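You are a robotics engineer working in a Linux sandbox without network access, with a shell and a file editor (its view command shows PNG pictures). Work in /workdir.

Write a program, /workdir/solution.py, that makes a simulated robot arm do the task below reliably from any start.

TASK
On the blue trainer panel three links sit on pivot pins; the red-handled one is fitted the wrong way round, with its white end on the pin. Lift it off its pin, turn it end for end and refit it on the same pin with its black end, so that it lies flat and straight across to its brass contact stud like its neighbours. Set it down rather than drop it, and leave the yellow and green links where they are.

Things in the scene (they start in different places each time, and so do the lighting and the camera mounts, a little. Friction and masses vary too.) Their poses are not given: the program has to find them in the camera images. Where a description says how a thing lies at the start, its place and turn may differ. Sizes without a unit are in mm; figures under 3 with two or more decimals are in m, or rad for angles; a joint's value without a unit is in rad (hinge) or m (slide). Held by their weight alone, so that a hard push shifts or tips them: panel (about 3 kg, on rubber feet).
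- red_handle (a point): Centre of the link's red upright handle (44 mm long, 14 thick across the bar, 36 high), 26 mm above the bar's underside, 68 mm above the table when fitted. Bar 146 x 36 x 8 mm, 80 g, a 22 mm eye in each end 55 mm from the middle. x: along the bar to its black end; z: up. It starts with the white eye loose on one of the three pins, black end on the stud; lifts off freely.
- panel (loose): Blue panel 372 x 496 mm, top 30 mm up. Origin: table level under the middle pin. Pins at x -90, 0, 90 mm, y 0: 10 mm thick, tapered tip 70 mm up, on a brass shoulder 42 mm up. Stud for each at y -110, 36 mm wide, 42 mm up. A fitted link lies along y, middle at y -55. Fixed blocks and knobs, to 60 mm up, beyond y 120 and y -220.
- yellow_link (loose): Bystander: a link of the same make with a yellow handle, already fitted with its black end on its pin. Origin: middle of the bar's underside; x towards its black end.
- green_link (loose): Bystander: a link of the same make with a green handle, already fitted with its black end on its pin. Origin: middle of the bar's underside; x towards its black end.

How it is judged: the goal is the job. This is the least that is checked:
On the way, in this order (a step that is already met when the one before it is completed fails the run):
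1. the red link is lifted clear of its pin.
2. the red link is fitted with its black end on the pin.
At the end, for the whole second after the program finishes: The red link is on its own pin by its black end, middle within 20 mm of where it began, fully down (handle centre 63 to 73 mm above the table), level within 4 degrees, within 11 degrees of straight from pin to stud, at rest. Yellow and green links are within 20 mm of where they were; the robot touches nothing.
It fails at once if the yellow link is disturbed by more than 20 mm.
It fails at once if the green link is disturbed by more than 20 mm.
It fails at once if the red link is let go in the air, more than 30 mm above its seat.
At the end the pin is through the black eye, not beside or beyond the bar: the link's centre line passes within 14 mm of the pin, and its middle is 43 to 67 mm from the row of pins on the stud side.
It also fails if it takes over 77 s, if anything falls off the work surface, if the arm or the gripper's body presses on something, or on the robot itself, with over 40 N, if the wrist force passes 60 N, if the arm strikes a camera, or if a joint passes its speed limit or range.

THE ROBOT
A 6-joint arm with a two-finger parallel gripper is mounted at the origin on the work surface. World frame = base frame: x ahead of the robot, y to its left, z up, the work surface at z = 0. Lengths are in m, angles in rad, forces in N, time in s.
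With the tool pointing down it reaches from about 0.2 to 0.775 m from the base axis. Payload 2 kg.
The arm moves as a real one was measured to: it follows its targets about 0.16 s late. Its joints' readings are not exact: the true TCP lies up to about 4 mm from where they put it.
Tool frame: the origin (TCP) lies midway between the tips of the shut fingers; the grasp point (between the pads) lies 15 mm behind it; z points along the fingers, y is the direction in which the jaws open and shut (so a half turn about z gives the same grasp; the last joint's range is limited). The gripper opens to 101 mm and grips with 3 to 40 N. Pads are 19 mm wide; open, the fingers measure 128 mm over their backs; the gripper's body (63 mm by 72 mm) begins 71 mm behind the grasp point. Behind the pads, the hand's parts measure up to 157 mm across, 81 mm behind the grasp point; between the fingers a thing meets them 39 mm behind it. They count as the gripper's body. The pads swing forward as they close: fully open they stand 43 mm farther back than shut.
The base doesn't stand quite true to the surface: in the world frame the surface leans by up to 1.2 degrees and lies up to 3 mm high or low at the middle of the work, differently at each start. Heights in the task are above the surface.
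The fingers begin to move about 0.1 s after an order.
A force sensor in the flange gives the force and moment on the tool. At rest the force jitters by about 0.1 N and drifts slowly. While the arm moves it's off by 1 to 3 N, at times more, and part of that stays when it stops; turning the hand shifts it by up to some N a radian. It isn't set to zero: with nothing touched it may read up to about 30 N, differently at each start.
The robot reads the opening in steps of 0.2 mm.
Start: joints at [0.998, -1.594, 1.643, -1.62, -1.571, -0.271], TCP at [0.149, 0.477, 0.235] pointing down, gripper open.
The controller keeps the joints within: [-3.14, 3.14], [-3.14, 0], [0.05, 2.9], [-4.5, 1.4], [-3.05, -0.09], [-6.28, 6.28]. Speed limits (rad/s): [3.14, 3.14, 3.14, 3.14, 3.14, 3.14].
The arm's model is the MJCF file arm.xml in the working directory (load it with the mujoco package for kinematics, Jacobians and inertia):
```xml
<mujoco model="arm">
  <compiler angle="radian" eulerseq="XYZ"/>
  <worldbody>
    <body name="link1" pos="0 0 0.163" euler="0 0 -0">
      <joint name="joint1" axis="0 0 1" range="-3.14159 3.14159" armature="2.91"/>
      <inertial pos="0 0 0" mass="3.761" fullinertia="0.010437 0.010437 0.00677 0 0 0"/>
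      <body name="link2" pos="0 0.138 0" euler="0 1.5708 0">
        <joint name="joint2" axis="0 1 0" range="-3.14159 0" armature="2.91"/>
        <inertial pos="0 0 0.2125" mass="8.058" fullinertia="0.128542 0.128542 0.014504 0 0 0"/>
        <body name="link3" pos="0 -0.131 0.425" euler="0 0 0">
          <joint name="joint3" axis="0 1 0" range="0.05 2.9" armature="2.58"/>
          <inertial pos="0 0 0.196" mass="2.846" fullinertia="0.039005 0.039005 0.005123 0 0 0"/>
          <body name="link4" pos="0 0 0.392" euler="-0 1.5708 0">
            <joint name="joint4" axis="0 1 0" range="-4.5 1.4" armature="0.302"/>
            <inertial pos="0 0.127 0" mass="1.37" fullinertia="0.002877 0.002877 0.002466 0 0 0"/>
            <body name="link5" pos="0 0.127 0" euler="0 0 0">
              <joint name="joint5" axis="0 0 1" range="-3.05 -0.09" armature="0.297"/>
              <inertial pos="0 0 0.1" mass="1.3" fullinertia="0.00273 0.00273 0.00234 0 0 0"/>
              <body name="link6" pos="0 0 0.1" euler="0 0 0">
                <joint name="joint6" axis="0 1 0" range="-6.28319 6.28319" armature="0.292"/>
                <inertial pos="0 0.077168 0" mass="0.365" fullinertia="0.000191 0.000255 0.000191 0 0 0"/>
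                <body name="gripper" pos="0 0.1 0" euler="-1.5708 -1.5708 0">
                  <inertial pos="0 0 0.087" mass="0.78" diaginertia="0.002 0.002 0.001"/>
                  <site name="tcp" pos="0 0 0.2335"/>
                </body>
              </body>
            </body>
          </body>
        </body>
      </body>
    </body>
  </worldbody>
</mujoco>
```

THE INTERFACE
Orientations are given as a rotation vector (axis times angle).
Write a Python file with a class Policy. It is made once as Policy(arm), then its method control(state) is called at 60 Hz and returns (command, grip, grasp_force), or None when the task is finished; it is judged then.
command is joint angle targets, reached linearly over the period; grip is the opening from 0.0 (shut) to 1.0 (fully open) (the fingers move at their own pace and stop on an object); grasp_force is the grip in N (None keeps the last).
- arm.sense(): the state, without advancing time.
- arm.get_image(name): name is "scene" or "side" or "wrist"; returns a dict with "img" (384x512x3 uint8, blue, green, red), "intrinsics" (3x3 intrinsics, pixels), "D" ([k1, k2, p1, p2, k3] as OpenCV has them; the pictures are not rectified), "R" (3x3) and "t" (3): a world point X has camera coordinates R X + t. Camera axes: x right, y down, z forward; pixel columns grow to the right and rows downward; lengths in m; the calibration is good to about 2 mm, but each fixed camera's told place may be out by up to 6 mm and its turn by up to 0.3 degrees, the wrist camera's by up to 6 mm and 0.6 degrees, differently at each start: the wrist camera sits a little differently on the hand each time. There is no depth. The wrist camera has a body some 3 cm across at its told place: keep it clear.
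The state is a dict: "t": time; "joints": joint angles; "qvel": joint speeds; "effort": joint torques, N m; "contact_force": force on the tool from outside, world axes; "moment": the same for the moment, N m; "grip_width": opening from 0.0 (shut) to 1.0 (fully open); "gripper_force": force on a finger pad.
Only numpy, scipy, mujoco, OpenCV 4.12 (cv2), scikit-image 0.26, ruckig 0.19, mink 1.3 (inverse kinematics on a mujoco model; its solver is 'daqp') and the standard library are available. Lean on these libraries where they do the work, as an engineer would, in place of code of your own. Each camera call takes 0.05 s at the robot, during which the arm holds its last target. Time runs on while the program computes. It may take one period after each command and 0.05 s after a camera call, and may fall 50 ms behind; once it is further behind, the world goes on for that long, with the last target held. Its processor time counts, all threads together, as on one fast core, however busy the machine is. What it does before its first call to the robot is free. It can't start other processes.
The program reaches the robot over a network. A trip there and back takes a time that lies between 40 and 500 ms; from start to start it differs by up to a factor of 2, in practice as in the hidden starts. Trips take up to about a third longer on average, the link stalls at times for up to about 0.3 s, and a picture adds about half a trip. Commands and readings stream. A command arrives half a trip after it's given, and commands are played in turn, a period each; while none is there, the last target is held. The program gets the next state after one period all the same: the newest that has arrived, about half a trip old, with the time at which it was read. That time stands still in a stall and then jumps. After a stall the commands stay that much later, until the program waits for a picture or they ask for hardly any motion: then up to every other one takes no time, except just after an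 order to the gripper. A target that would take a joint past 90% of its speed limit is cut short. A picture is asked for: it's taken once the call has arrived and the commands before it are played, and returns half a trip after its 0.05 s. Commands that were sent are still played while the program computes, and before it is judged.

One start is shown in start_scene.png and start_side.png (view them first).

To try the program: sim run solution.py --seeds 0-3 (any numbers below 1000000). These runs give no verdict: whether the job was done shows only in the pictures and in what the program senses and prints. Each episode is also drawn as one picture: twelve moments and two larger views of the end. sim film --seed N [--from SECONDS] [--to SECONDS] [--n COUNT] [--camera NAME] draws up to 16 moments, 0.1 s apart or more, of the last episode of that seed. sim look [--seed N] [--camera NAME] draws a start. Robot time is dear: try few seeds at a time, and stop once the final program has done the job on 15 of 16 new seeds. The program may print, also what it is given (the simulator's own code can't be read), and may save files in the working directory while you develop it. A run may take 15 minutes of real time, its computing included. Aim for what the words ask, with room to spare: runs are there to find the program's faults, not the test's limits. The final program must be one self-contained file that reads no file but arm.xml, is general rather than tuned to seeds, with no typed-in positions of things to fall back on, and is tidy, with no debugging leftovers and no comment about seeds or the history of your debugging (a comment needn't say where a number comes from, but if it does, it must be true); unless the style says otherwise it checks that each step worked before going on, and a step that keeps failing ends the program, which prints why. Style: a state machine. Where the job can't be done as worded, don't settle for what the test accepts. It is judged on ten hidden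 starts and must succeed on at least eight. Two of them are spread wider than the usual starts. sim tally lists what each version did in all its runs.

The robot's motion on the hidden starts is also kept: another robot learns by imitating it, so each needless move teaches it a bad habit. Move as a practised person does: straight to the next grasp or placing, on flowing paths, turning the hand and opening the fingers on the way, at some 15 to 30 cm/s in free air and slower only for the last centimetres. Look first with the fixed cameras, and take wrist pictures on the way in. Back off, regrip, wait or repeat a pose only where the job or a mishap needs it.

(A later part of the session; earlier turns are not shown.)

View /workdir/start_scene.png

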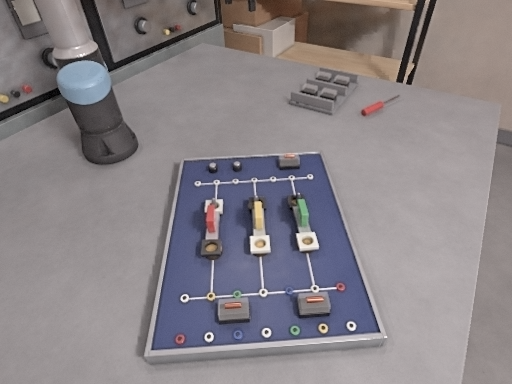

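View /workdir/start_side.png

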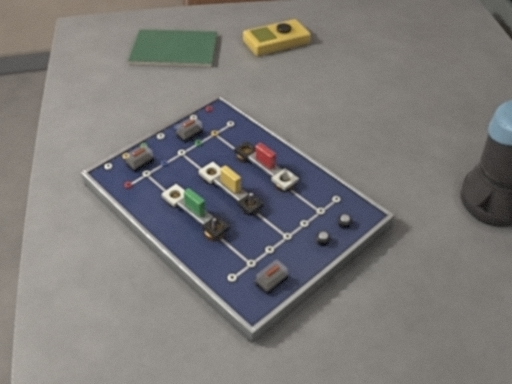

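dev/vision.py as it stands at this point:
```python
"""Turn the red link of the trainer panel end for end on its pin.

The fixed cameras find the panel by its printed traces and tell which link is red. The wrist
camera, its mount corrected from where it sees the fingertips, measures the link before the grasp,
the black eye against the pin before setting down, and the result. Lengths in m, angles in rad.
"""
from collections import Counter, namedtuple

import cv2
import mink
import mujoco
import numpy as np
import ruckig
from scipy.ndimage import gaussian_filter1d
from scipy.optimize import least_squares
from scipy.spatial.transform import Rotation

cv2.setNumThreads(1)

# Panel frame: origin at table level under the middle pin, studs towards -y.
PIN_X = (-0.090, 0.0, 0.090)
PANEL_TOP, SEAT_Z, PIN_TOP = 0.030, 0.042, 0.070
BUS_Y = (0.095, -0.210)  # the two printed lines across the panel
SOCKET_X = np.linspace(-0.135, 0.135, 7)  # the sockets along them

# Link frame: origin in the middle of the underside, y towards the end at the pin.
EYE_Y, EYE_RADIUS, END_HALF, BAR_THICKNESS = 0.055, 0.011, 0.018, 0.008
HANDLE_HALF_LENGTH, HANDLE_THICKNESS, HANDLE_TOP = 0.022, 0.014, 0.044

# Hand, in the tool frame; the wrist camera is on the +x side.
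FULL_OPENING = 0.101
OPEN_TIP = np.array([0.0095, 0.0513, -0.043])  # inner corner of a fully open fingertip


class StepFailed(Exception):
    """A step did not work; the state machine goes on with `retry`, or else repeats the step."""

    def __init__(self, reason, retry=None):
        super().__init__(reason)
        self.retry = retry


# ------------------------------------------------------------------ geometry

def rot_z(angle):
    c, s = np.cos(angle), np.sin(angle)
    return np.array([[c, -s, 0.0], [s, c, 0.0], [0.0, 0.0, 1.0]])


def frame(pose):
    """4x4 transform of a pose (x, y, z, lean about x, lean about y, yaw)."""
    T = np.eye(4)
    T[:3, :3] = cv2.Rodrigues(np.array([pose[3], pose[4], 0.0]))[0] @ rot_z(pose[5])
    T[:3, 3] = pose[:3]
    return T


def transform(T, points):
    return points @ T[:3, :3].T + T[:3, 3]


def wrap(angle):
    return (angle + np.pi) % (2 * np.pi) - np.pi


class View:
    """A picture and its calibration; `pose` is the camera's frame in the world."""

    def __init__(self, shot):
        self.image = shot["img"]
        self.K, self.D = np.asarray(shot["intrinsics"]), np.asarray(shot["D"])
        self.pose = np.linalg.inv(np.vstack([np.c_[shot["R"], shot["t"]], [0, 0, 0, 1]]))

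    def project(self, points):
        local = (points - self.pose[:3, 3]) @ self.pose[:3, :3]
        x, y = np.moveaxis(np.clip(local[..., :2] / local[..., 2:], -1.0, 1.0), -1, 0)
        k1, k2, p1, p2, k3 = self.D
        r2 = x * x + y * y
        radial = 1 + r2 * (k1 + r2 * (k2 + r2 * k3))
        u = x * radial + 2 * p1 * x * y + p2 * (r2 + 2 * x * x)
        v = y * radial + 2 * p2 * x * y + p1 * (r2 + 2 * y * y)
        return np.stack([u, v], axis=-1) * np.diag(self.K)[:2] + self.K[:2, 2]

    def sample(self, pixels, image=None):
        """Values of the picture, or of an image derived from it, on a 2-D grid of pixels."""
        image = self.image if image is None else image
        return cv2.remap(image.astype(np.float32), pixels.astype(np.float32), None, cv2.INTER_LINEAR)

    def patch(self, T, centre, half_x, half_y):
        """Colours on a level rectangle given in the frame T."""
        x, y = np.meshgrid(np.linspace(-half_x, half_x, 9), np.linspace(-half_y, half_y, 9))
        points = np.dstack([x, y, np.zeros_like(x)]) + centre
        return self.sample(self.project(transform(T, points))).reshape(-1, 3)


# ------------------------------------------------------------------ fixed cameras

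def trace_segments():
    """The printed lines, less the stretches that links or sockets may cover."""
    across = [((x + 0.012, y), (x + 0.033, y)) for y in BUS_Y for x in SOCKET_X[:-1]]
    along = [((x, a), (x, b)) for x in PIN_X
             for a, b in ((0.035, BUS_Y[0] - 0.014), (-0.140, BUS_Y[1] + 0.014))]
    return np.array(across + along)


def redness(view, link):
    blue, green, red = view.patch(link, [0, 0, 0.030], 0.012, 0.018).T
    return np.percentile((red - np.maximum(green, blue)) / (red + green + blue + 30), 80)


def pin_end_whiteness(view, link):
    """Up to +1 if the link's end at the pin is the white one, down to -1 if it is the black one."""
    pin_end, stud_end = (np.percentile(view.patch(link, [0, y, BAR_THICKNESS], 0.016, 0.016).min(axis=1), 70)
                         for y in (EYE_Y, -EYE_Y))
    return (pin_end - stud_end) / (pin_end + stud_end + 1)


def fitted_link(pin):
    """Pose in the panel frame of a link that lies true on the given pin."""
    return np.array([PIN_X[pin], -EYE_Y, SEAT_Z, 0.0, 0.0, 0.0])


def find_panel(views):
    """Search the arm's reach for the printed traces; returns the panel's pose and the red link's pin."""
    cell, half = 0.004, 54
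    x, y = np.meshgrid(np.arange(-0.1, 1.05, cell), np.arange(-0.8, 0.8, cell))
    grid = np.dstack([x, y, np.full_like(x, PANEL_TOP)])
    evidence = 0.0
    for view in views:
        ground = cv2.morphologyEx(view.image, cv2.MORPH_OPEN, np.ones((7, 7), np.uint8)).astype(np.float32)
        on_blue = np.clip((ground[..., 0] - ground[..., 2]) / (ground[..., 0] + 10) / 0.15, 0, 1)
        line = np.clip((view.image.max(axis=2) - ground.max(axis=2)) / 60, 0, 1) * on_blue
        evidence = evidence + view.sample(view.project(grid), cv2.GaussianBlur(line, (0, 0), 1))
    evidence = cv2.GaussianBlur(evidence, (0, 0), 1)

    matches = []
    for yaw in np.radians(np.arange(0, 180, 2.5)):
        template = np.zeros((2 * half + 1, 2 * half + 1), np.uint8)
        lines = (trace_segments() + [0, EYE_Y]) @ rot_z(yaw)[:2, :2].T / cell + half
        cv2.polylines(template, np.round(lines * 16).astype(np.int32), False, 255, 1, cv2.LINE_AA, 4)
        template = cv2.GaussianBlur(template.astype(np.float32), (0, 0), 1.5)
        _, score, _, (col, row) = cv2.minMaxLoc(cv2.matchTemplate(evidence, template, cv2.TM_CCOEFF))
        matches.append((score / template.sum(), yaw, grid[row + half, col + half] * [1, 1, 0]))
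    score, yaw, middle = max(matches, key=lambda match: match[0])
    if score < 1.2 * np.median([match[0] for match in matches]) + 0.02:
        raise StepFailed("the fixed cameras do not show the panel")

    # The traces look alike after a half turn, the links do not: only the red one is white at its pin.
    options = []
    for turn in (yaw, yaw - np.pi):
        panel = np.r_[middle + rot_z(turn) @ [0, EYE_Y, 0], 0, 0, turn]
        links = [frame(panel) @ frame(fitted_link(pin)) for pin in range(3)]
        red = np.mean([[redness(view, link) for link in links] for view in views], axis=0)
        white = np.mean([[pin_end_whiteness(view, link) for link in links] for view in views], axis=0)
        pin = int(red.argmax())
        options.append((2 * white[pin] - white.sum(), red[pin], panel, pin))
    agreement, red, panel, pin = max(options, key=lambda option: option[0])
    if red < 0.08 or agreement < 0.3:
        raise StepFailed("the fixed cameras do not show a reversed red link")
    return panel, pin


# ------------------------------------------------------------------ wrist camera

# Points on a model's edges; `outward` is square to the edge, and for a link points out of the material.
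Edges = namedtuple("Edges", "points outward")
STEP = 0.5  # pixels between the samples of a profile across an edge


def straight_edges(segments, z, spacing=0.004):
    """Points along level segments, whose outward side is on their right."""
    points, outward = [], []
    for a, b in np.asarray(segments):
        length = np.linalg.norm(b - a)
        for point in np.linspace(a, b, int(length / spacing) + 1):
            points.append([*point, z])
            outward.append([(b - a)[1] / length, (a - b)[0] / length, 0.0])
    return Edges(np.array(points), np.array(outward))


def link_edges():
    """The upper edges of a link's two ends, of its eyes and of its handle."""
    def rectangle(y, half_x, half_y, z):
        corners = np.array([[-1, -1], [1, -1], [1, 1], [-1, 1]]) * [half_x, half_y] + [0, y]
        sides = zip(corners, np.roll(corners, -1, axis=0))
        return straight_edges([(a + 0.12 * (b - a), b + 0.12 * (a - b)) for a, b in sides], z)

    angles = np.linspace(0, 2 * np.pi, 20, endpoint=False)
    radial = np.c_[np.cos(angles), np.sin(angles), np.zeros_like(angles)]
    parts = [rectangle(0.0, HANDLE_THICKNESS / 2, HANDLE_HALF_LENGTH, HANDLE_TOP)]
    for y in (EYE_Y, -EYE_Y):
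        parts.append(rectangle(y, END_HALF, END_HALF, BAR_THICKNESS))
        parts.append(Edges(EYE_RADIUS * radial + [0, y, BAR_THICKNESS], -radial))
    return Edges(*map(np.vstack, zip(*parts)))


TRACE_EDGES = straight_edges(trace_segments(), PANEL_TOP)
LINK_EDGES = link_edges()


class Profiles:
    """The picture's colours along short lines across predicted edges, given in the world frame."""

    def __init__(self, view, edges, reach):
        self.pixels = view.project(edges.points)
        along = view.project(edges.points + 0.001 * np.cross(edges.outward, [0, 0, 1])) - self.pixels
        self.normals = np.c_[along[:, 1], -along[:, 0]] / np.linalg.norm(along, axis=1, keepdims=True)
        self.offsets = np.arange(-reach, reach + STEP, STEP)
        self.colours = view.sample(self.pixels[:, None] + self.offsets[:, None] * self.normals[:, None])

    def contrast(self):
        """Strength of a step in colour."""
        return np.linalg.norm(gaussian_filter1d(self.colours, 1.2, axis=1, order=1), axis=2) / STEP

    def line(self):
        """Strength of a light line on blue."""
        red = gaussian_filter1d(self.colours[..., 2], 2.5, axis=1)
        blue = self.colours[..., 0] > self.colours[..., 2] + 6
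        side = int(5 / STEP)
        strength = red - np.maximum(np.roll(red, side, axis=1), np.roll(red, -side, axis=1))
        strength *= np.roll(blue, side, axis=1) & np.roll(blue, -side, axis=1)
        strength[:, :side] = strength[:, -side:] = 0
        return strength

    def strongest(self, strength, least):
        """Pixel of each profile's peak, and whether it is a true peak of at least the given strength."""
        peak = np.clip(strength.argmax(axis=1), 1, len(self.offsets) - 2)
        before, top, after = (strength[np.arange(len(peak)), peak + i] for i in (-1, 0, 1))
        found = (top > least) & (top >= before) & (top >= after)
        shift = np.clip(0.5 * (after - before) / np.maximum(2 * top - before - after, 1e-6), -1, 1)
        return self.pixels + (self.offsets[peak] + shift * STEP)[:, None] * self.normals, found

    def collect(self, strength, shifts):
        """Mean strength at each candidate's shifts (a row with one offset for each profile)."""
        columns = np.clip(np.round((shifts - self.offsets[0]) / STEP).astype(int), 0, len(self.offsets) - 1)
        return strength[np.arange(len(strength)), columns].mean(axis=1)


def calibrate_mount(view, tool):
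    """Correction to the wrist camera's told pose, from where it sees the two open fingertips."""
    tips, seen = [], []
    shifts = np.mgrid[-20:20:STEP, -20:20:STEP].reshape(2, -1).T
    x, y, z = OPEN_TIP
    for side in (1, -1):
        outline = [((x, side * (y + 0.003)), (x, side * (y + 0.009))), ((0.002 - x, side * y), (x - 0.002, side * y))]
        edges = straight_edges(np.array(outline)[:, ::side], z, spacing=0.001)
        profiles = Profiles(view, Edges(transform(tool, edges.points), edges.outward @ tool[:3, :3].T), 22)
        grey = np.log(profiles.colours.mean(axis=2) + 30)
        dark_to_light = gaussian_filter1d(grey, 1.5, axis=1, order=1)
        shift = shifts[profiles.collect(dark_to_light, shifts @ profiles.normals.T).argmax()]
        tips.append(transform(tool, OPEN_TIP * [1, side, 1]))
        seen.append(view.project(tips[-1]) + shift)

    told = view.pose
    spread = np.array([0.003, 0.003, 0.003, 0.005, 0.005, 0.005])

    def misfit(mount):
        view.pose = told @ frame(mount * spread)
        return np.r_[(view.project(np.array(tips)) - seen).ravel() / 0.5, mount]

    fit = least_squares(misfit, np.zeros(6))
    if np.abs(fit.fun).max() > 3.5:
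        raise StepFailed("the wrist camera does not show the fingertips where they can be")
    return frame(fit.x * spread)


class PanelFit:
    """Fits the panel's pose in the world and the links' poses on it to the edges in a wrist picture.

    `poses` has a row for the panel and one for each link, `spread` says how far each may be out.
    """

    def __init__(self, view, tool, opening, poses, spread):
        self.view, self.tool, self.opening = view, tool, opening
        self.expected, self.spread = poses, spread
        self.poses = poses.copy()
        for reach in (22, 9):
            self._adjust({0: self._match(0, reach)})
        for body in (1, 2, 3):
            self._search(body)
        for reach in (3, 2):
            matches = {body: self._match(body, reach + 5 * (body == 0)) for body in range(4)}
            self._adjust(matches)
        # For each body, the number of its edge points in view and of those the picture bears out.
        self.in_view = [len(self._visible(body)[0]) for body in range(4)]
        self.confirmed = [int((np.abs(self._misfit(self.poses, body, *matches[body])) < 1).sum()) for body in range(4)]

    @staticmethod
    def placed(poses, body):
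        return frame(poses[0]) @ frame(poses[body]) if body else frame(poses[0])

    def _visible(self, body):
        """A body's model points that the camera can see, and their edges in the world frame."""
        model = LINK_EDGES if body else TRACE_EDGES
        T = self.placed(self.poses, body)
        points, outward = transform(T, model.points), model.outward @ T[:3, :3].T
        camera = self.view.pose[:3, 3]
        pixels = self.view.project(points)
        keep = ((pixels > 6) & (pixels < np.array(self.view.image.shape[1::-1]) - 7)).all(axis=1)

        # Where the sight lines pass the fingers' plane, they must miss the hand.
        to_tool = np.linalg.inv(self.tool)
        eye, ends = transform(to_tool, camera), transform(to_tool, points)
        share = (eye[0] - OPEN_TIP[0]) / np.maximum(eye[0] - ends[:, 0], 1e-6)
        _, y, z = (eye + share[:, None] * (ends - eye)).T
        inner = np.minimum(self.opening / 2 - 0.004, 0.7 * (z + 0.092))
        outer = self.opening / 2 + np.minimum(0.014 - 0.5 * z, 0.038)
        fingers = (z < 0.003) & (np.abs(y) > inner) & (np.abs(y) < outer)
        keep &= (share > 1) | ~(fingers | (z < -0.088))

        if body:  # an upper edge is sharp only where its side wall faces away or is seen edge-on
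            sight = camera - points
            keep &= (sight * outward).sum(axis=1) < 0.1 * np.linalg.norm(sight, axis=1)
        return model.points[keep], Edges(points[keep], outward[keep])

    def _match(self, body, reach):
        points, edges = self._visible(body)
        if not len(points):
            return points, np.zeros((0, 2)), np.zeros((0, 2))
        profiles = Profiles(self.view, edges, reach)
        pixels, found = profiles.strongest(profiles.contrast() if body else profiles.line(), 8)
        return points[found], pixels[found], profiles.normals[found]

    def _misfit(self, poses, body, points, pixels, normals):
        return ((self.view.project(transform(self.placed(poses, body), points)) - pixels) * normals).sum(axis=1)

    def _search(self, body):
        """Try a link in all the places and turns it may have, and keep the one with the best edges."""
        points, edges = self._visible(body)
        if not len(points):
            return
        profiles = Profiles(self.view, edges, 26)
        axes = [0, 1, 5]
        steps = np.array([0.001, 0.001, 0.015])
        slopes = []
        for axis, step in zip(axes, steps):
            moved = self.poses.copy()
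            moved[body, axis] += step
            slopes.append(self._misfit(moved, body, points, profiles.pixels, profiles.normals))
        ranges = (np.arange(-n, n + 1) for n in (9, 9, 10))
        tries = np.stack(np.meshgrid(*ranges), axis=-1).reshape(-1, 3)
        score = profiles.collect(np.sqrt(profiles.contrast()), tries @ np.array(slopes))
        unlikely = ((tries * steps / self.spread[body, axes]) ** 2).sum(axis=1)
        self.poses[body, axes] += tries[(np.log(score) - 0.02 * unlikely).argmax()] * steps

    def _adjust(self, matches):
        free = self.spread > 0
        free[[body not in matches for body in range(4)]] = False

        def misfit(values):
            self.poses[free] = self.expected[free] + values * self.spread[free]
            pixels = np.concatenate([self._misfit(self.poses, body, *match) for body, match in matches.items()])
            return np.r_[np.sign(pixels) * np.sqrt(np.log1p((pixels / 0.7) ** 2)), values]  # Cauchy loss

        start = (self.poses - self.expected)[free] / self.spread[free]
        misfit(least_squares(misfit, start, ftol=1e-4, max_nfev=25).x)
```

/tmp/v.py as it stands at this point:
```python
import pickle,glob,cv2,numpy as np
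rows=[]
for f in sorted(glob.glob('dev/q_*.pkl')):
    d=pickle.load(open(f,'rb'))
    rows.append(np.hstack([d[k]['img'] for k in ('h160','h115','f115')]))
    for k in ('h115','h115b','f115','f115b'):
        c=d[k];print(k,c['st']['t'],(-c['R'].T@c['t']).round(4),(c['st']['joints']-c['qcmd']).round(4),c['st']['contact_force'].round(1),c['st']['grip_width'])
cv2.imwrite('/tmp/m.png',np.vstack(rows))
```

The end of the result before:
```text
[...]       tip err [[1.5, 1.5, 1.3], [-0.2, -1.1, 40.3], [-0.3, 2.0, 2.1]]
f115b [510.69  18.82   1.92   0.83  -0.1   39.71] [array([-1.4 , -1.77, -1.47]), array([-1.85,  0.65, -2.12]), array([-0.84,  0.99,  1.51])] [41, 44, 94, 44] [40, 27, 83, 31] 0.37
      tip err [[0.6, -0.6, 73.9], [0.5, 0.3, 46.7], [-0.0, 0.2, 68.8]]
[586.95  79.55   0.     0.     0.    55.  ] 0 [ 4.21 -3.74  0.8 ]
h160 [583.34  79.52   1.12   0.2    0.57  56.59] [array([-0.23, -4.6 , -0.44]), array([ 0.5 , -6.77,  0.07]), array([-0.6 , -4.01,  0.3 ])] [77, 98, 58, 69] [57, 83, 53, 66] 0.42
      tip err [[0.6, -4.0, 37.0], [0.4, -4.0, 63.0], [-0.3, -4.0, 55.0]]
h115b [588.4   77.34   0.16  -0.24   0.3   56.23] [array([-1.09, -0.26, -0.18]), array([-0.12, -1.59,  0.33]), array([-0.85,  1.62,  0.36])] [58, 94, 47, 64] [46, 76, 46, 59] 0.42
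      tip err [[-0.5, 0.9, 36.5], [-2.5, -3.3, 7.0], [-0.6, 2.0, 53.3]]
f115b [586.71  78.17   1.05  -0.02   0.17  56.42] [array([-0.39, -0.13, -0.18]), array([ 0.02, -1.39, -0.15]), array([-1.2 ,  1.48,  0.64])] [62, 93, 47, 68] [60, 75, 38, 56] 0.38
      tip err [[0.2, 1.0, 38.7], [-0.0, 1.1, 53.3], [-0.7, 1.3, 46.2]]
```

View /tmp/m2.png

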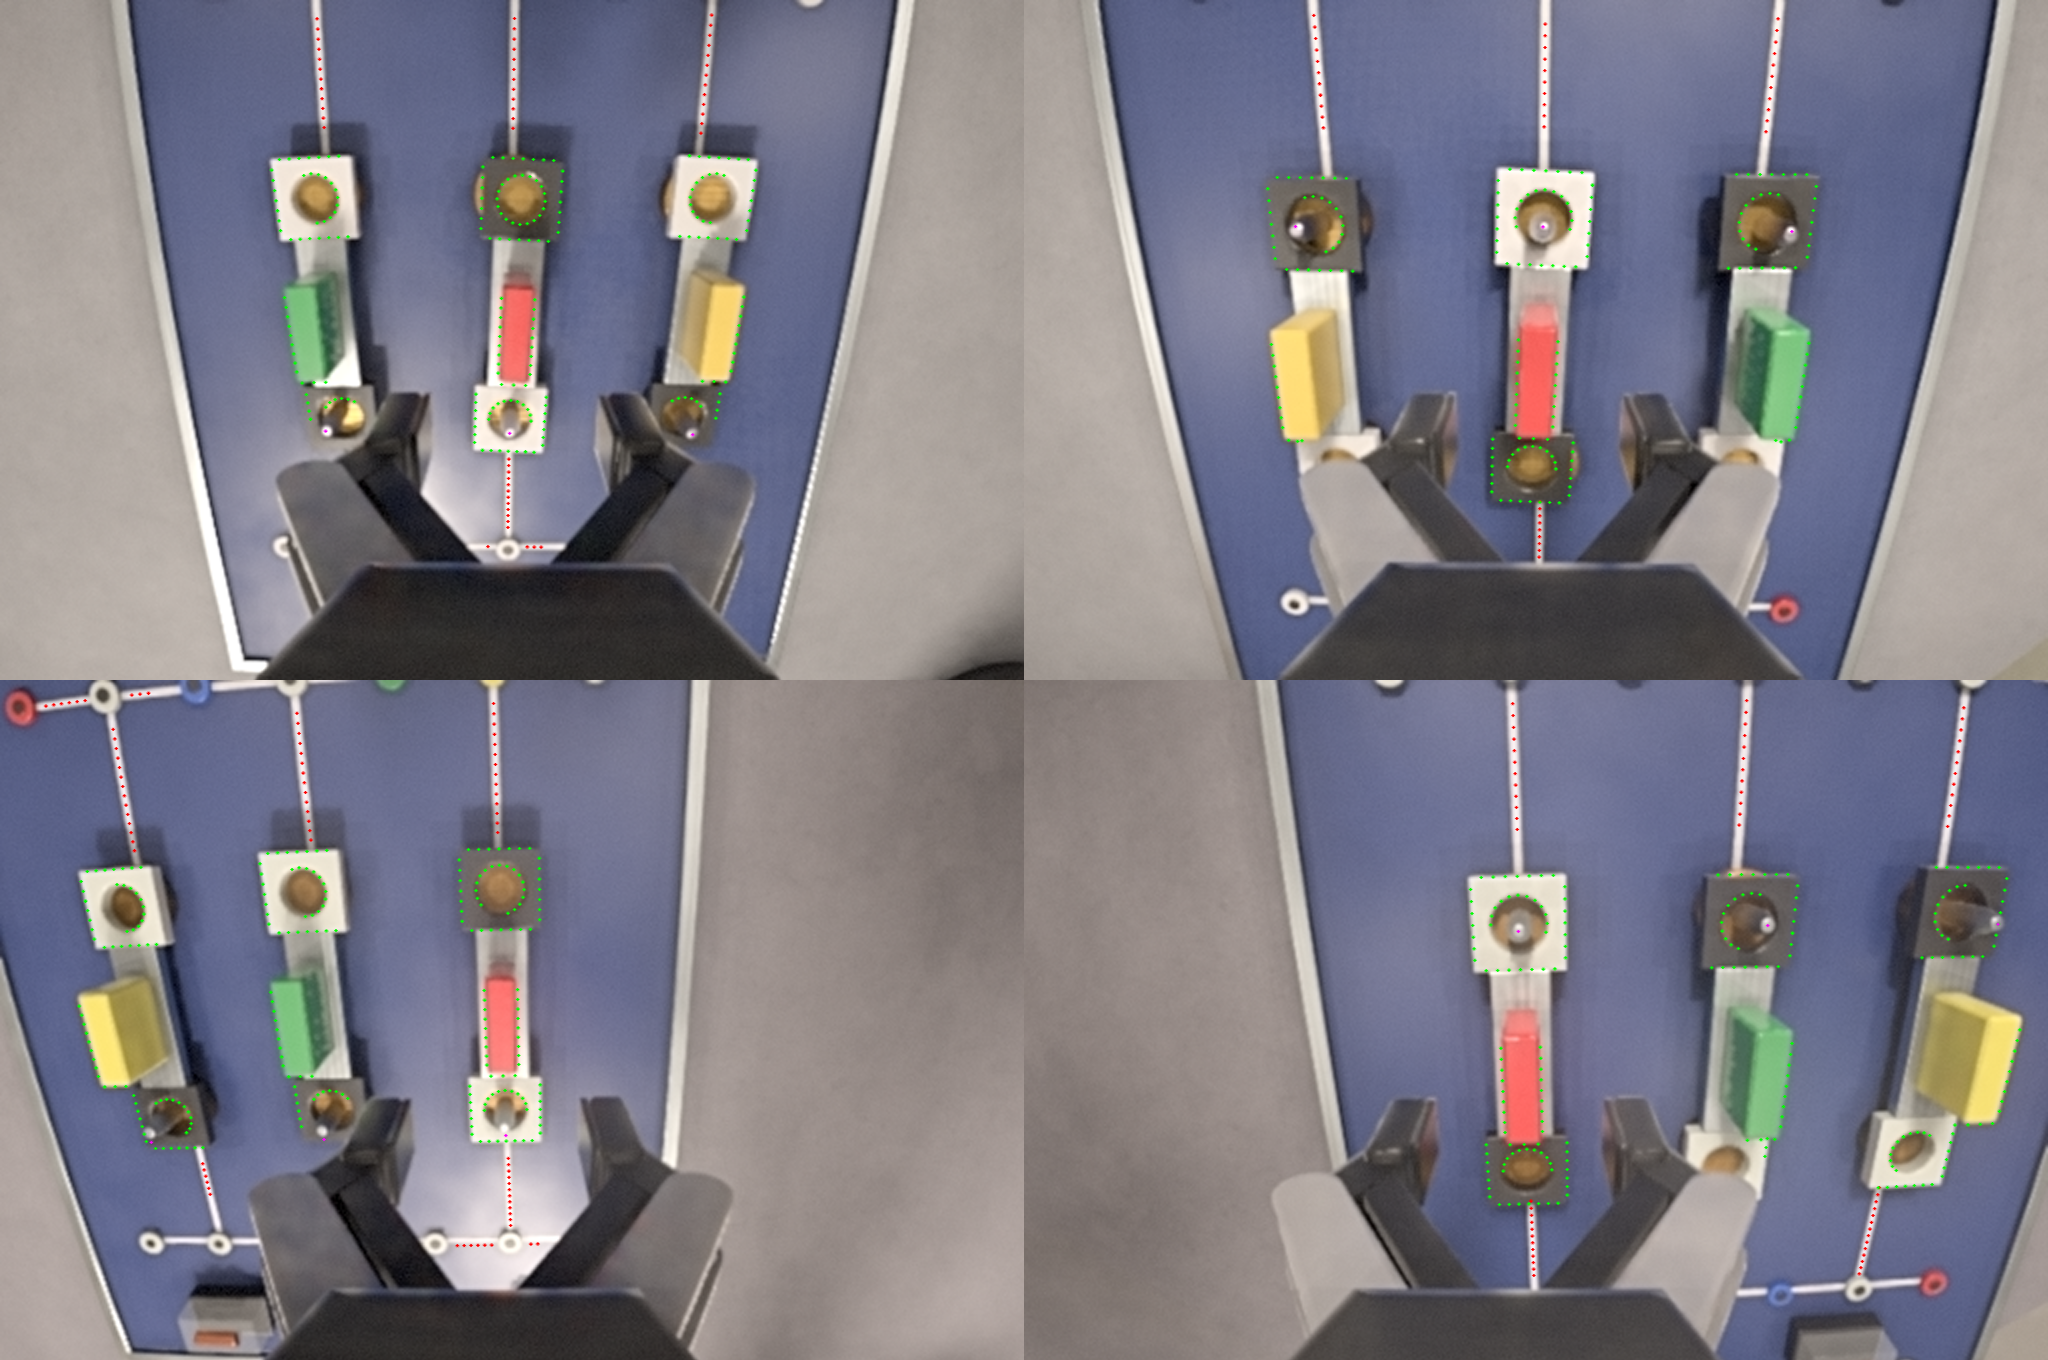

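```bash
cd /workdir; python - <<'E'
s=open('dev/vision.py').read()
s=s.replace("(0.095, -0.210)","(0.095, -0.205)")
a=s.index("class PanelFit:")
s=s[:a]+'''class PanelFit:
    """Fits the panel's pose in the world, and the links' poses on it, to a wrist picture.

    `poses` has a row for each link and a last one for the panel; `spread` says how far each may be out.
    """

    def __init__(self, view, tool, opening, poses, spread):
        self.view, self.tool, self.opening = view, tool, opening
        self.expected, self.spread, self.poses = poses, spread, poses.copy()
        for reach in (22, 9):
            self._adjust([self._match_edges(PANEL, reach)])
        for link in LINKS:
            self._search(link)
        for reach in (3, 2):
            matches = [self._match_edges(link, reach) for link in LINKS] + [self._match_edges(PANEL, 8)]
            self._adjust(matches + [self._match_pin_tips()])
        # For each body, the share of its edge points in view that the picture bears out.
        self.support = [np.sum(np.abs(self._misfit(self.poses, match)) < 1)
                        / max(len(self._edges_in_view(match.body)[0]), 20) for match in matches]

    @staticmethod
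    def placed(poses, body):
        """A body's frame in the world."""
        return frame(poses[PANEL]) if body == PANEL else frame(poses[PANEL]) @ frame(poses[body])

    def _in_view(self, points):
        """Which world points are in the picture and not behind the hand."""
        pixels = self.view.project(points)
        inside = ((pixels > 6) & (pixels < np.array(self.view.image.shape[1::-1]) - 7)).all(axis=1)

        # The hand's outline is given where the sight lines cross the plane of the fingers' near faces.
        to_tool = np.linalg.inv(self.tool)
        camera, points = transform(to_tool, self.view.pose[:3, 3]), transform(to_tool, points)
        share = (camera[0] - OPEN_TIP[0]) / np.maximum(camera[0] - points[:, 0], 1e-6)
        _, y, z = (camera + share[:, None] * (points - camera)).T
        inner = np.minimum(self.opening / 2 - 0.004, 0.7 * (z + 0.092))
        outer = self.opening / 2 + np.minimum(0.014 - 0.5 * z, 0.038)
        hand = ((z < 0.003) & (np.abs(y) > inner) & (np.abs(y) < outer)) | (z < -0.088)
        return inside & ((share > 1) | ~hand)

    def _edges_in_view(self, body):
        """A body's usable model points, and their edges in the world frame."""
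        model = TRACE_EDGES if body == PANEL else LINK_EDGES
        T = self.placed(self.poses, body)
        points, outward = transform(T, model.points), model.outward @ T[:3, :3].T
        keep = self._in_view(points)
        if body != PANEL:  # an upper edge is sharp only where its side wall faces away or is seen edge-on
            sight = self.view.pose[:3, 3] - points
            keep &= (sight * outward).sum(axis=1) < 0.1 * np.linalg.norm(sight, axis=1)
        return model.points[keep], Edges(points[keep], outward[keep])

    def _match_edges(self, body, reach):
        points, edges = self._edges_in_view(body)
        if not len(points):
            return Match(body, points, np.zeros((0, 2)), np.zeros((0, 2)))
        profiles = Profiles(self.view, edges, reach)
        pixels, found = profiles.strongest(profiles.line() if body == PANEL else profiles.contrast(), 8)
        return Match(body, points[found], pixels[found], profiles.normals[found])

    def _match_pin_tips(self):
        """The pins' tips show as small light dots; each counts as a few edge points both ways."""
        grey = cv2.GaussianBlur(self.view.image.min(axis=2).astype(np.float32), (0, 0), 1)
        dots = grey - cv2.GaussianBlur(grey, (0, 0), 2.5)
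        x, y = np.meshgrid(np.linspace(-0.003, 0.003, 25), np.linspace(-0.005, 0.005, 41))
        window = np.dstack([x, y, np.zeros_like(x)])
        panel = frame(self.poses[PANEL])
        tips = np.array([[pin_x, 0, PIN_TOP - 0.001] for pin_x in PIN_X])
        points, pixels = [], []
        for tip in tips[self._in_view(transform(panel, tips))]:
            grid = self.view.project(transform(panel, tip + window))
            _, strength, _, (col, row) = cv2.minMaxLoc(cv2.GaussianBlur(self.view.sample(grid, dots), (0, 0), 2))
            if strength > 30 and 0 < row < x.shape[0] - 1 and 0 < col < x.shape[1] - 1:
                points += [tip] * 6
                pixels += [grid[row, col]] * 6
        normals = np.tile(np.eye(2), (len(points) // 2, 1))
        return Match(PANEL, np.reshape(points, (-1, 3)), np.reshape(pixels, (-1, 2)), normals)

    def _misfit(self, poses, match):
        predicted = self.view.project(transform(self.placed(poses, match.body), match.points))
        return ((predicted - match.pixels) * match.normals).sum(axis=1)

    def _search(self, link):
        """Try a link in all the places and turns it may have, and keep the one with the best edges."""
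        points, edges = self._edges_in_view(link)
        if not len(points):
            return
        profiles = Profiles(self.view, edges, 26)
        axes, steps = [0, 1, 5], np.array([0.001, 0.001, 0.015])
        slopes = []
        for axis, step in zip(axes, steps):
            moved = self.poses.copy()
            moved[link, axis] += step
            slopes.append(self._misfit(moved, Match(link, points, profiles.pixels, profiles.normals)))
        tries = np.mgrid[-9:10, -9:10, -10:11].reshape(3, -1).T
        score = profiles.collect(np.sqrt(profiles.contrast() + 1e-3), tries @ np.array(slopes))
        unlikely = ((tries * steps / (self.spread[link, axes] + 2 * steps)) ** 2).sum(axis=1)
        self.poses[link, axes] += tries[(np.log(score) - 0.03 * unlikely).argmax()] * steps

    def _adjust(self, matches):
        matched = np.isin(np.arange(len(self.poses)), [match.body for match in matches])
        free = (self.spread > 0) & matched[:, None]

        def misfit(values):
            self.poses[free] = self.expected[free] + values * self.spread[free]
            pixels = np.concatenate([self._misfit(self.poses, match) for match in matches])
            return np.r_[np.sign(pixels) * np.sqrt(np.log1p((pixels / 0.7) ** 2)), values]  # Cauchy loss

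        start = (self.poses - self.expected)[free] / self.spread[free]
        misfit(least_squares(misfit, start, ftol=1e-4, max_nfev=25).x)
'''
s=s.replace('''STEP = 0.5 ''','''# Model points of a body, the pixels at which they were seen, and the directions in which those count.
Match = namedtuple("Match", "body points pixels normals")
LINKS, PANEL = (0, 1, 2), 3  # the bodies; a link has the number of its pin
STEP = 0.5 ''')
s+='''

# ------------------------------------------------------------------ motion

PERIOD = 1 / 60
POINTING_DOWN = np.diag([1.0, -1.0, -1.0, 1.0])
ACCELERATION, TURN_SPEED, TURN_ACCELERATION, RAMP_TIME = 0.7, 2.1, 5.0, 0.15


class Leg:
    """A straight, jerk-limited change of the hand's pose. Legs that overlap in time blend into a curve."""

    def __init__(self, change, speed, start=0.0):
        self.change, self.start = change, start
        length, turn = max(np.linalg.norm(change[:3]), 1e-3), max(np.linalg.norm(change[3:]), 1e-2)
        request = ruckig.InputParameter(1)
        request.current_position, request.target_position = [0.0], [1.0]
        request.max_velocity = [min(speed / length, TURN_SPEED / turn)]
        request.max_acceleration = [min(ACCELERATION / length, TURN_ACCELERATION / turn)]
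        request.max_jerk = [request.max_acceleration[0] / RAMP_TIME]
        self.profile = ruckig.Trajectory(1)
        ruckig.Ruckig(1).calculate(request, self.profile)
        self.end = start + self.profile.duration

    def at(self, time):
        return self.change * self.profile.at_time(np.clip(time, self.start, self.end) - self.start)[0][0]


class Kinematics:
    """The hand's pose is that of the TCP with z up and x towards the wrist camera."""

    def __init__(self):
        model = mujoco.MjModel.from_xml_path("arm.xml")
        self.measured, self.commanded = mink.Configuration(model), mink.Configuration(model)
        self.task = mink.FrameTask("tcp", "site", position_cost=1.0, orientation_cost=1.0)
        self.limits = [mink.ConfigurationLimit(model)]

    def tool(self, joints):
        self.measured.update(joints)
        return self.measured.get_transform_frame_to_world("tcp", "site").as_matrix()

    def follow(self, pose):
        """Joint targets for a pose close to the last one."""
        self.task.set_target(mink.SE3.from_matrix(frame(pose) @ POINTING_DOWN))
        for _ in range(2):
            step = mink.solve_ik(self.commanded, [self.task], 1.0, "daqp", damping=1e-5, limits=self.limits)
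            self.commanded.integrate_inplace(step, 1.0)
        return self.commanded.q.copy()


# ------------------------------------------------------------------ the job

GRIP_HEIGHT = 0.019  # TCP above the link's underside
HOVER = 0.095  # above the grasp, for the pictures with an empty hand
LIFT = 0.060  # takes the bar over the pin and over the neighbours' handles
APPROACH_OPENING, GRIP_FORCE = 0.046, 15.0
TOUCH_FORCE, BLOCKED_FORCE = 1.5, 10.0
MAX_TRIES = 3

# How far a pose may be from what is expected of it when a wrist picture is taken.
PANEL_FROM_AFAR = (0.010, 0.010, 0.006, 0.012, 0.012, 0.04)
PANEL_SEEN_CLOSE = (0.003, 0.003, 0.002, 0.008, 0.008, 0.01)
LINK_ON_PIN = (0.004, 0.003, 0, 0, 0, 0.08)
LINK_SEEN_CLOSE = (0.0005, 0.0005, 0, 0, 0, 0.008)
LINK_IN_HAND = (0.003, 0.003, 0.001, 0.02, 0, 0.02)
LINK_SET_DOWN = (0.004, 0.004, 0.004, 0.04, 0, 0.08)


class Policy:
    """State machine: look, approach, inspect, grasp, turn, aim, set_down, release, check.

    Each state is a generator that yields one command a period and returns the next state.
    """

    def __init__(self, arm):
        self.arm = arm
        self.kinematics = Kinematics()
        self.state = None
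        self.hand = None  # commanded pose
        self.opening = FULL_OPENING  # commanded gap between the pads
        self.camera_on_tool = self.mount = None  # the wrist camera's told place, and its correction
        self.poses = self.red = None  # the links and the panel, as in PanelFit; the red link's pin
        self.reversed = True  # whether the red link lies with its white end at the pin
        self.machine = self.run()

    def control(self, state):
        self.state = state
        return next(self.machine, None)

    def run(self):
        failures = Counter()
        step = self.look
        while step:
            try:
                step = yield from step()
            except StepFailed as failure:
                name = step.__name__
                failures[name] += 1
                if failures[name] == MAX_TRIES:
                    print(f"Giving up, '{name}' failed {MAX_TRIES} times: {failure}.")
                    return
                print(f"'{name}' failed: {failure}. Trying again.")
                step = failure.retry or step
        print("The red link is refitted with its black end on the pin.")

    # States

    def look(self):
        """Find the panel with the fixed cameras, and calibrate the wrist camera before the bare table."""
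        joints = self.state["joints"]
        tool = self.kinematics.tool(joints)
        self.kinematics.commanded.update(joints)
        self.hand = np.r_[tool[:3, 3], 0, 0, np.arctan2(tool[1, 0], tool[0, 0])]
        scene, side, wrist = (View(self.arm.get_image(name)) for name in ("scene", "side", "wrist"))
        panel, self.red = find_panel([scene, side])
        self.poses = np.array([fitted_link(link) for link in LINKS] + [panel])
        self.camera_on_tool = np.linalg.inv(tool) @ wrist.pose
        self.mount = calibrate_mount(wrist, tool)
        yield self.command()
        return self.approach

    def approach(self):
        """Go over the red handle, turning the hand and narrowing the fingers on the way."""
        self.opening = APPROACH_OPENING
        goal = self.holding(self.poses[self.red], self.reversed) + self.up(HOVER)
        yield from self.move(Leg(goal - self.hand, 0.30))
        return self.inspect

    def inspect(self):
        """Measure the panel and the links from close by."""
        fit = self.measure(self.poses, [LINK_ON_PIN] * 3 + [PANEL_FROM_AFAR])
        if self.whiteness(fit) < 0 and self.reversed:
            raise StepFailed("the red link's white end is not at the pin")
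        self.poses = fit.poses
        yield self.command()
        return self.grasp

    def grasp(self):
        """Come down over the handle and close on it."""
        hover = self.hand.copy()
        goal = self.holding(self.poses[self.red], self.reversed)
        fast = Leg(goal + self.up(0.022) - hover, 0.20)
        slow = Leg(self.up(-0.022), 0.07, start=fast.end - 0.25)
        free = self.state["contact_force"]
        if (yield from self.move(fast, slow, stop=lambda: self.push(free) > BLOCKED_FORCE)):
            self.opening = 0.0
            yield from self.wait(lambda: self.state["gripper_force"] > 0.7 * GRIP_FORCE, 3.0)
            if self.holds_handle():
                return self.turn
        self.opening = APPROACH_OPENING
        yield from self.wait(lambda: self.gap() > 0.030, 2.0)
        yield from self.move(Leg(hover - self.hand, 0.15))
        raise StepFailed("the fingers did not get hold of the handle", retry=self.inspect)

    def turn(self):
        """Lift the link off its pin and swing its black end round over the pin."""
        swing = self.holding(fitted_link(self.red), False) - self.hand
        lift = Leg(self.up(LIFT), 0.15)
        yield from self.move(lift, Leg(swing, 0.15, start=lift.end - 0.25))
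        if not self.holds_handle():
            self.opening = APPROACH_OPENING
            raise StepFailed("the handle slipped out of the fingers", retry=self.approach)
        self.reversed = False
        return self.aim

    def aim(self):
        """Measure the held link against the pin."""
        poses = self.poses.copy()
        poses[self.red] = fitted_link(self.red) + [0, 0, LIFT, 0, 0, 0]
        fit = self.measure(poses, self.spread_with_red(LINK_IN_HAND))
        if self.whiteness(fit) > 0:
            raise StepFailed("the link's black end is not over the pin")
        x, y, _, _, _, yaw = fitted_link(self.red) - fit.poses[self.red]
        self.correction = np.r_[frame(self.poses[PANEL])[:3, :2] @ [x, y], 0, 0, yaw]
        yield self.command()
        return self.set_down

    def set_down(self):
        """Lower the eye over the pin until the link rests on the shoulder and the stud."""
        above = self.hand.copy()
        seat = above + self.correction + self.up(-LIFT)
        free = self.state["contact_force"]
        align = Leg(self.correction + self.up(-0.025), 0.12)
        thread = Leg(self.up(0.025 + 0.004 - LIFT), 0.06, start=align.end - 0.25)
        touch = Leg(self.up(-0.0045), 0.012, start=thread.end - 0.2)
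        yield from self.move(align, thread, touch, stop=lambda: self.push(free) > BLOCKED_FORCE)
        yield from self.wait(lambda: self.push(free) > TOUCH_FORCE or self.arrived(), 1.5)
        if self.push(free) < TOUCH_FORCE:
            yield from self.move(Leg(self.up(-0.003), 0.003), stop=lambda: self.push(free) > TOUCH_FORCE)
        height = self.kinematics.tool(self.state["joints"])[2, 3] - seat[2]
        if height > 0.006:
            yield from self.move(Leg(above - self.hand, 0.10))
            raise StepFailed("the link met something above its seat", retry=self.aim)
        return self.release

    def release(self):
        """Let go and draw the hand up."""
        self.opening = APPROACH_OPENING
        if not (yield from self.wait(lambda: self.gap() > HANDLE_THICKNESS + 0.004, 2.0)):
            raise StepFailed("the fingers do not open")
        yield from self.move(Leg(self.up(HOVER), 0.20))
        return self.check

    def check(self):
        """See that the link lies flat and straight, with the pin in its black eye."""
        poses = self.poses.copy()
        poses[self.red] = fitted_link(self.red)
        fit = self.measure(poses, self.spread_with_red(LINK_SET_DOWN))
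        link = fit.poses[self.red]
        eye = transform(frame(link), np.array([0, EYE_Y, 0])) - [PIN_X[self.red], 0, SEAT_Z]
        self.reversed = self.whiteness(fit) > 0
        if self.reversed or np.hypot(*eye[:2]) > 0.008 or abs(eye[2]) > 0.006 or abs(link[5]) > 0.09:
            self.poses = fit.poses
            raise StepFailed("the link does not lie as it should", retry=self.approach)
        yield self.command()
        return None

    # Sensing

    def measure(self, poses, spread):
        """Take a wrist picture and fit the panel and the links to it."""
        view = View(self.arm.get_image("wrist"))
        tool = view.pose @ np.linalg.inv(self.camera_on_tool)
        view.pose = view.pose @ self.mount
        self.state = self.arm.sense()
        fit = PanelFit(view, tool, self.gap(), poses, np.array(spread))
        if min(fit.support[PANEL], fit.support[self.red]) < 0.4:
            raise StepFailed("the wrist picture does not show the panel and the red link clearly")
        return fit

    def spread_with_red(self, spread):
        return [spread if link == self.red else LINK_SEEN_CLOSE for link in LINKS] + [PANEL_SEEN_CLOSE]

    def whiteness(self, fit):
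        return pin_end_whiteness(fit.view, fit.placed(fit.poses, self.red))

    def gap(self):
        return self.state["grip_width"] * FULL_OPENING

    def holds_handle(self):
        return abs(self.gap() - HANDLE_THICKNESS) < 0.004

    def push(self, free):
        """Upward force on the hand, beyond the reading `free` taken when it touched nothing."""
        return self.state["contact_force"][2] - free[2]

    def arrived(self):
        return np.linalg.norm(self.kinematics.tool(self.state["joints"])[:3, 3] - self.hand[:3]) < 0.0002

    # Moving

    def up(self, distance):
        """Change of pose along the panel's normal."""
        return np.r_[distance * frame(self.poses[PANEL])[:3, 2], 0, 0, 0]

    def holding(self, link, reversed_link):
        """The hand's pose on the handle of a link so placed, with the camera over the black end."""
        panel = self.poses[PANEL]
        position = transform(frame(panel) @ frame(link), np.array([0, 0, GRIP_HEIGHT]))
        turn = wrap(panel[5] + link[5] + (-np.pi / 2 if reversed_link else np.pi / 2) - self.hand[5])
        if abs(turn) > 2.8:  # about as far either way round: unwind the last joint, which turns against yaw
            turn = np.sign(self.kinematics.commanded.q[5]) * np.pi + wrap(turn - np.pi)
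        return np.r_[position, panel[3:5], self.hand[5] + turn]

    def command(self):
        return self.kinematics.follow(self.hand), self.opening / FULL_OPENING, GRIP_FORCE

    def move(self, *legs, stop=None):
        """Play the legs together; returns False if `stop` ended the move early."""
        origin = self.hand.copy()
        for time in np.arange(PERIOD, max(leg.end for leg in legs) + PERIOD, PERIOD):
            if stop and stop():
                return False
            self.hand = origin + sum(leg.at(time) for leg in legs)
            yield self.command()
        return True

    def wait(self, condition, timeout):
        """Hold still until the condition is met; returns whether it was."""
        for _ in range(round(timeout / PERIOD)):
            if condition():
                return True
            yield self.command()
        return False
'''
open('solution.py','w').write(s)
E
cat > dev/tail.py <<'E'

# ---- development recorder
import pickle as _pk, time as _tm
_U=np.array([1e3]*3+[57.3]*3)
class _Arm:
    def __init__(s,a): s.a=a; s.shots=[]
    def sense(s): return s.a.sense()
    def get_image(s,n):
        c=s.a.get_image(n); s.shots.append((n,c)); return c
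_P=Policy
class Policy(_P):
    def __init__(s,arm):
        super().__init__(_Arm(arm)); s.log=[]; s.fits=[]; s.id=int(_tm.time()*1000)
    def measure(s,poses,spread):
        rec=dict(poses=poses.copy(),spread=np.array(spread),shot=len(s.arm.shots),red=s.red); s.fits.append(rec)
        f=super().measure(poses,spread); rec.update(out=f.poses.copy(),gap=f.opening,tool=f.tool,cam=f.view.pose)
        print('t=%.1f'%s.state['t'],'panel',(f.poses[3]*_U).round(1).tolist(),'red',((f.poses[s.red]-fitted_link(s.red))*_U).round(1).tolist(),'sup',np.round(f.support,2).tolist(),'wh %.2f'%s.whiteness(f))
        return f
    def control(s,st):
        r=super().control(st)
        g=s.machine.gi_yieldfrom if r is not None else None
        s.log.append((st,s.hand.copy(),s.opening,g.__name__ if g else '',None if r is None else r[0]))
        if r is None:
            print('id',s.id,'pin',s.red,'mount',None if s.mount is None else (s.mount[:3,3]*1e3).round(1))
            _pk.dump(dict(log=s.log,fits=s.fits,shots=s.arm.shots),open('/workdir/dev/r_%d.pkl'%s.id,'wb'))
        return r
E
cat > dev/t2.py <<'E'
import sys;sys.path.insert(0,'.')
from solution import *
import pickle,glob,time
np.set_printoptions(precision=2,suppress=True,linewidth=200)
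fk=Kinematics().tool
U=np.array([1e3]*3+[57.3]*3)
for f in sorted(glob.glob('dev/q_*.pkl')):
    d=pickle.load(open(f,'rb'))
    p,pin=find_panel([View(d['scene']),View(d['side'])]);v0=View(d['wrist']);T0=fk(d['state']['joints']);cam=np.linalg.inv(T0)@v0.pose
    M=calibrate_mount(v0,T0);print(p*U,pin,M[:3,3]*1e3)
    for k in ('h160','h115','h115b','f115b'):
        v=View(d[k]);tool=v.pose@np.linalg.inv(cam);v.pose=v.pose@M;t=time.process_time()
        F=PanelFit(v,tool,.05,np.array([fitted_link(i) for i in range(3)]+[p]),np.array([LINK_ON_PIN]*3+[PANEL_FROM_AFAR]))
        print(k,F.poses[3]*U,*[((F.poses[i]-fitted_link(i))*U)[[0,1,5]] for i in range(3)],np.array(F.support),len(F._match_pin_tips().points)//6,round(time.process_time()-t,2))
E
OMP_NUM_THREADS=1 python dev/t2.py
```

```text
[530.52 219.63   0.     0.     0.    37.5 ] 2 [ 1.96 -1.77  2.5 ]
h160 [529.83 219.35   8.7    0.98  -0.47  38.52] [-0.27  1.37 -0.3 ] [ 1.27 -0.19 -1.37] [-1.13 -0.29  1.61] [0.93 0.97 0.85 1.  ] 2 0.46
h115 [529.95 219.21   8.43   0.91  -0.43  38.51] [-0.45  1.38 -0.17] [ 1.46 -0.25 -1.69] [-1.14 -0.15  1.51] [0.94 0.91 0.82 1.  ] 1 0.52
h115b [529.88 219.26   8.29   0.84  -0.37  38.51] [-0.54  1.25  0.03] [ 1.34 -0.32 -1.6 ] [-1.14 -0.21  1.41] [0.97 0.92 0.75 1.  ] 1 0.5
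f115b [531.14 219.27   7.35   0.64  -1.09  38.51] [-0.04  1.91 -0.43] [ 1.65  0.16 -1.08] [-1.48  0.36  1.45] [0.85 0.85 0.86 0.98] 2 0.54
[ 518.45 -117.61    0.      0.      0.     32.5 ] 1 [-1.18 -4.59  1.51]
h160 [ 522.25 -118.86    3.76    0.39   -0.65   32.85] [ 1.32  0.53 -2.57] [0.09 1.02 1.17] [ 0.9  -2.8  -0.68] [0.9  0.86 0.85 0.73] 3 0.6
h115 [ 522.35 -119.39    3.68    0.41   -0.65   32.81] [ 1.23  1.2  -2.42] [0.01 1.46 1.12] [ 1.23 -2.09 -1.23] [0.96 0.88 0.98 0.7 ] 1 0.61
h115b [ 522.33 -119.51    4.01    0.49   -0.61   32.84] [ 1.45  1.32 -2.58] [0.1  1.74 1.29] [ 1.23 -2.1  -1.24] [0.94 0.83 0.93 0.7 ] 1 0.51
f115b [ 518.86 -118.06    4.05    0.13    0.27   32.88] [ 1.7   0.51 -2.23] [-0.02  0.54  1.02] [ 0.9  -3.33 -2.3 ] [0.65 0.85 0.81 1.  ] 3 0.53
[512.65  18.13   0.     0.     0.    40.  ] 1 [-1.06  3.25 -0.41]
h160 [512.86  17.01   2.83   0.68   0.03  39.7 ] [-1.53 -0.67 -1.47] [-2.13  1.95 -2.  ] [-1.43  1.81  2.84] [0.98 0.89 0.84 0.89] 1 0.43
h115 [512.59  17.43   2.31   0.65  -0.11  39.65] [-1.43 -1.18 -1.59] [-2.15  1.74 -1.94] [-1.4   1.36  2.81] [0.98 0.88 0.89 0.79] 1 0.48
h115b [512.76  17.23   2.49   0.67  -0.06  39.65] [-1.4  -0.95 -1.6 ] [-2.18  1.91 -2.01] [-1.45  1.61  2.9 ] [1.   0.84 0.96 0.83] 1 0.45
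f115b [510.67  18.86   1.75   0.76   0.04  39.74] [-1.64 -1.71 -1.58] [-2.06  0.59 -2.13] [-0.9   0.89  1.38] [0.61 0.88 0.7  0.98] 3 0.51
[585.61  77.55   0.     0.     0.    57.5 ] 0 [ 4.21 -3.74  0.8 ]
h160 [587.27  77.46   0.53  -0.13   0.29  56.35] [-0.62 -0.96 -0.25] [ 0.21 -2.74  0.17] [-0.7   0.4   0.26] [0.82 0.91 0.97 0.72] 2 0.5
h115 [586.78  77.75   0.46  -0.07   0.42  56.46] [-0.66 -1.18 -0.38] [ 0.23 -2.9   0.19] [-0.72 -0.09  0.31] [0.78 0.98 0.9  0.79] 2 0.51
h115b [586.98  77.87   0.31  -0.08   0.34  56.39] [-0.77 -1.36 -0.33] [ 0.18 -2.95  0.21] [-0.71 -0.03  0.31] [0.81 0.98 0.92 0.79] 2 0.57
f115b [585.8   78.79   0.95  -0.05   0.2   56.43] [-0.47 -1.22 -0.21] [-0.02 -2.5  -0.2 ] [-1.13  0.23  0.65] [0.81 0.81 0.82 0.97] 3 0.63
```

```bash
cd /workdir; cat > dev/go.sh <<'E'
cat solution.py dev/tail.py > dev/rec.py; sim run dev/rec.py --seeds $1
E
sh dev/go.sh 0,1
```

```text
seed 0: ran (15.75 s, 0.37 s of it while the program computed)
  peaks (forces smoothed over 0.04 s; joint_speed as a share of its limit): {'wrist_N': 8.13, 'joint_speed': 0.66}
  printed:
    t=5.2 panel [522.2, -119.0, 3.8, 0.4, -0.6, 32.9] red [0.2, 0.9, 0.0, 0.0, 0.0, 1.1] sup [0.98, 0.86, 0.83, 0.73] wh 0.42
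    t=10.2 panel [519.3, -118.6, 4.2, -0.1, -0.2, 33.0] red [0.7, -2.9, 58.8, -0.7, 0.0, -2.1] sup [0.83, 0.84, 0.84, 0.79] wh -0.24
    t=14.0 panel [519.3, -119.3, 3.9, -0.2, -0.1, 32.9] red [0.3, 0.7, -0.3, -1.2, 0.0, 1.9] sup [0.81, 0.88, 0.75, 0.98] wh -0.42
    The red link is refitted with its black end on the pin.
    id 1799217157147 pin 1 mount [-1.2 -4.6  1.5]
seed 1: ran (16.83 s, 0.38 s of it while the program computed)
  peaks (forces smoothed over 0.04 s; joint_speed as a share of its limit): {'wrist_N': 7.33, 'joint_speed': 0.66}
  printed:
    t=5.5 panel [587.0, 77.6, 0.5, -0.1, 0.4, 56.4] red [-0.6, -1.2, 0.0, 0.0, 0.0, -0.2] sup [0.88, 0.88, 0.94, 0.72] wh 0.36
    t=10.8 panel [586.0, 78.8, 0.8, 0.0, 0.0, 56.4] red [0.3, -2.0, 60.3, -1.1, 0.0, -2.1] sup [0.83, 0.85, 0.9, 0.98] wh -0.20
    t=15.0 panel [586.4, 78.4, 0.7, -0.3, 0.1, 56.4] red [-0.3, 0.9, 1.0, -1.2, 0.0, 1.9] sup [0.85, 0.83, 0.91, 0.98] wh -0.37
    The red link is refitted with its black end on the pin.
    id 1799217157114 pin 0 mount [ 4.2 -3.7  0.8]
seed 0 drawn, picture: /workdir/pics/film_14_0.png
seed 1 drawn, picture: /workdir/pics/film_14_1.png
2 run
```

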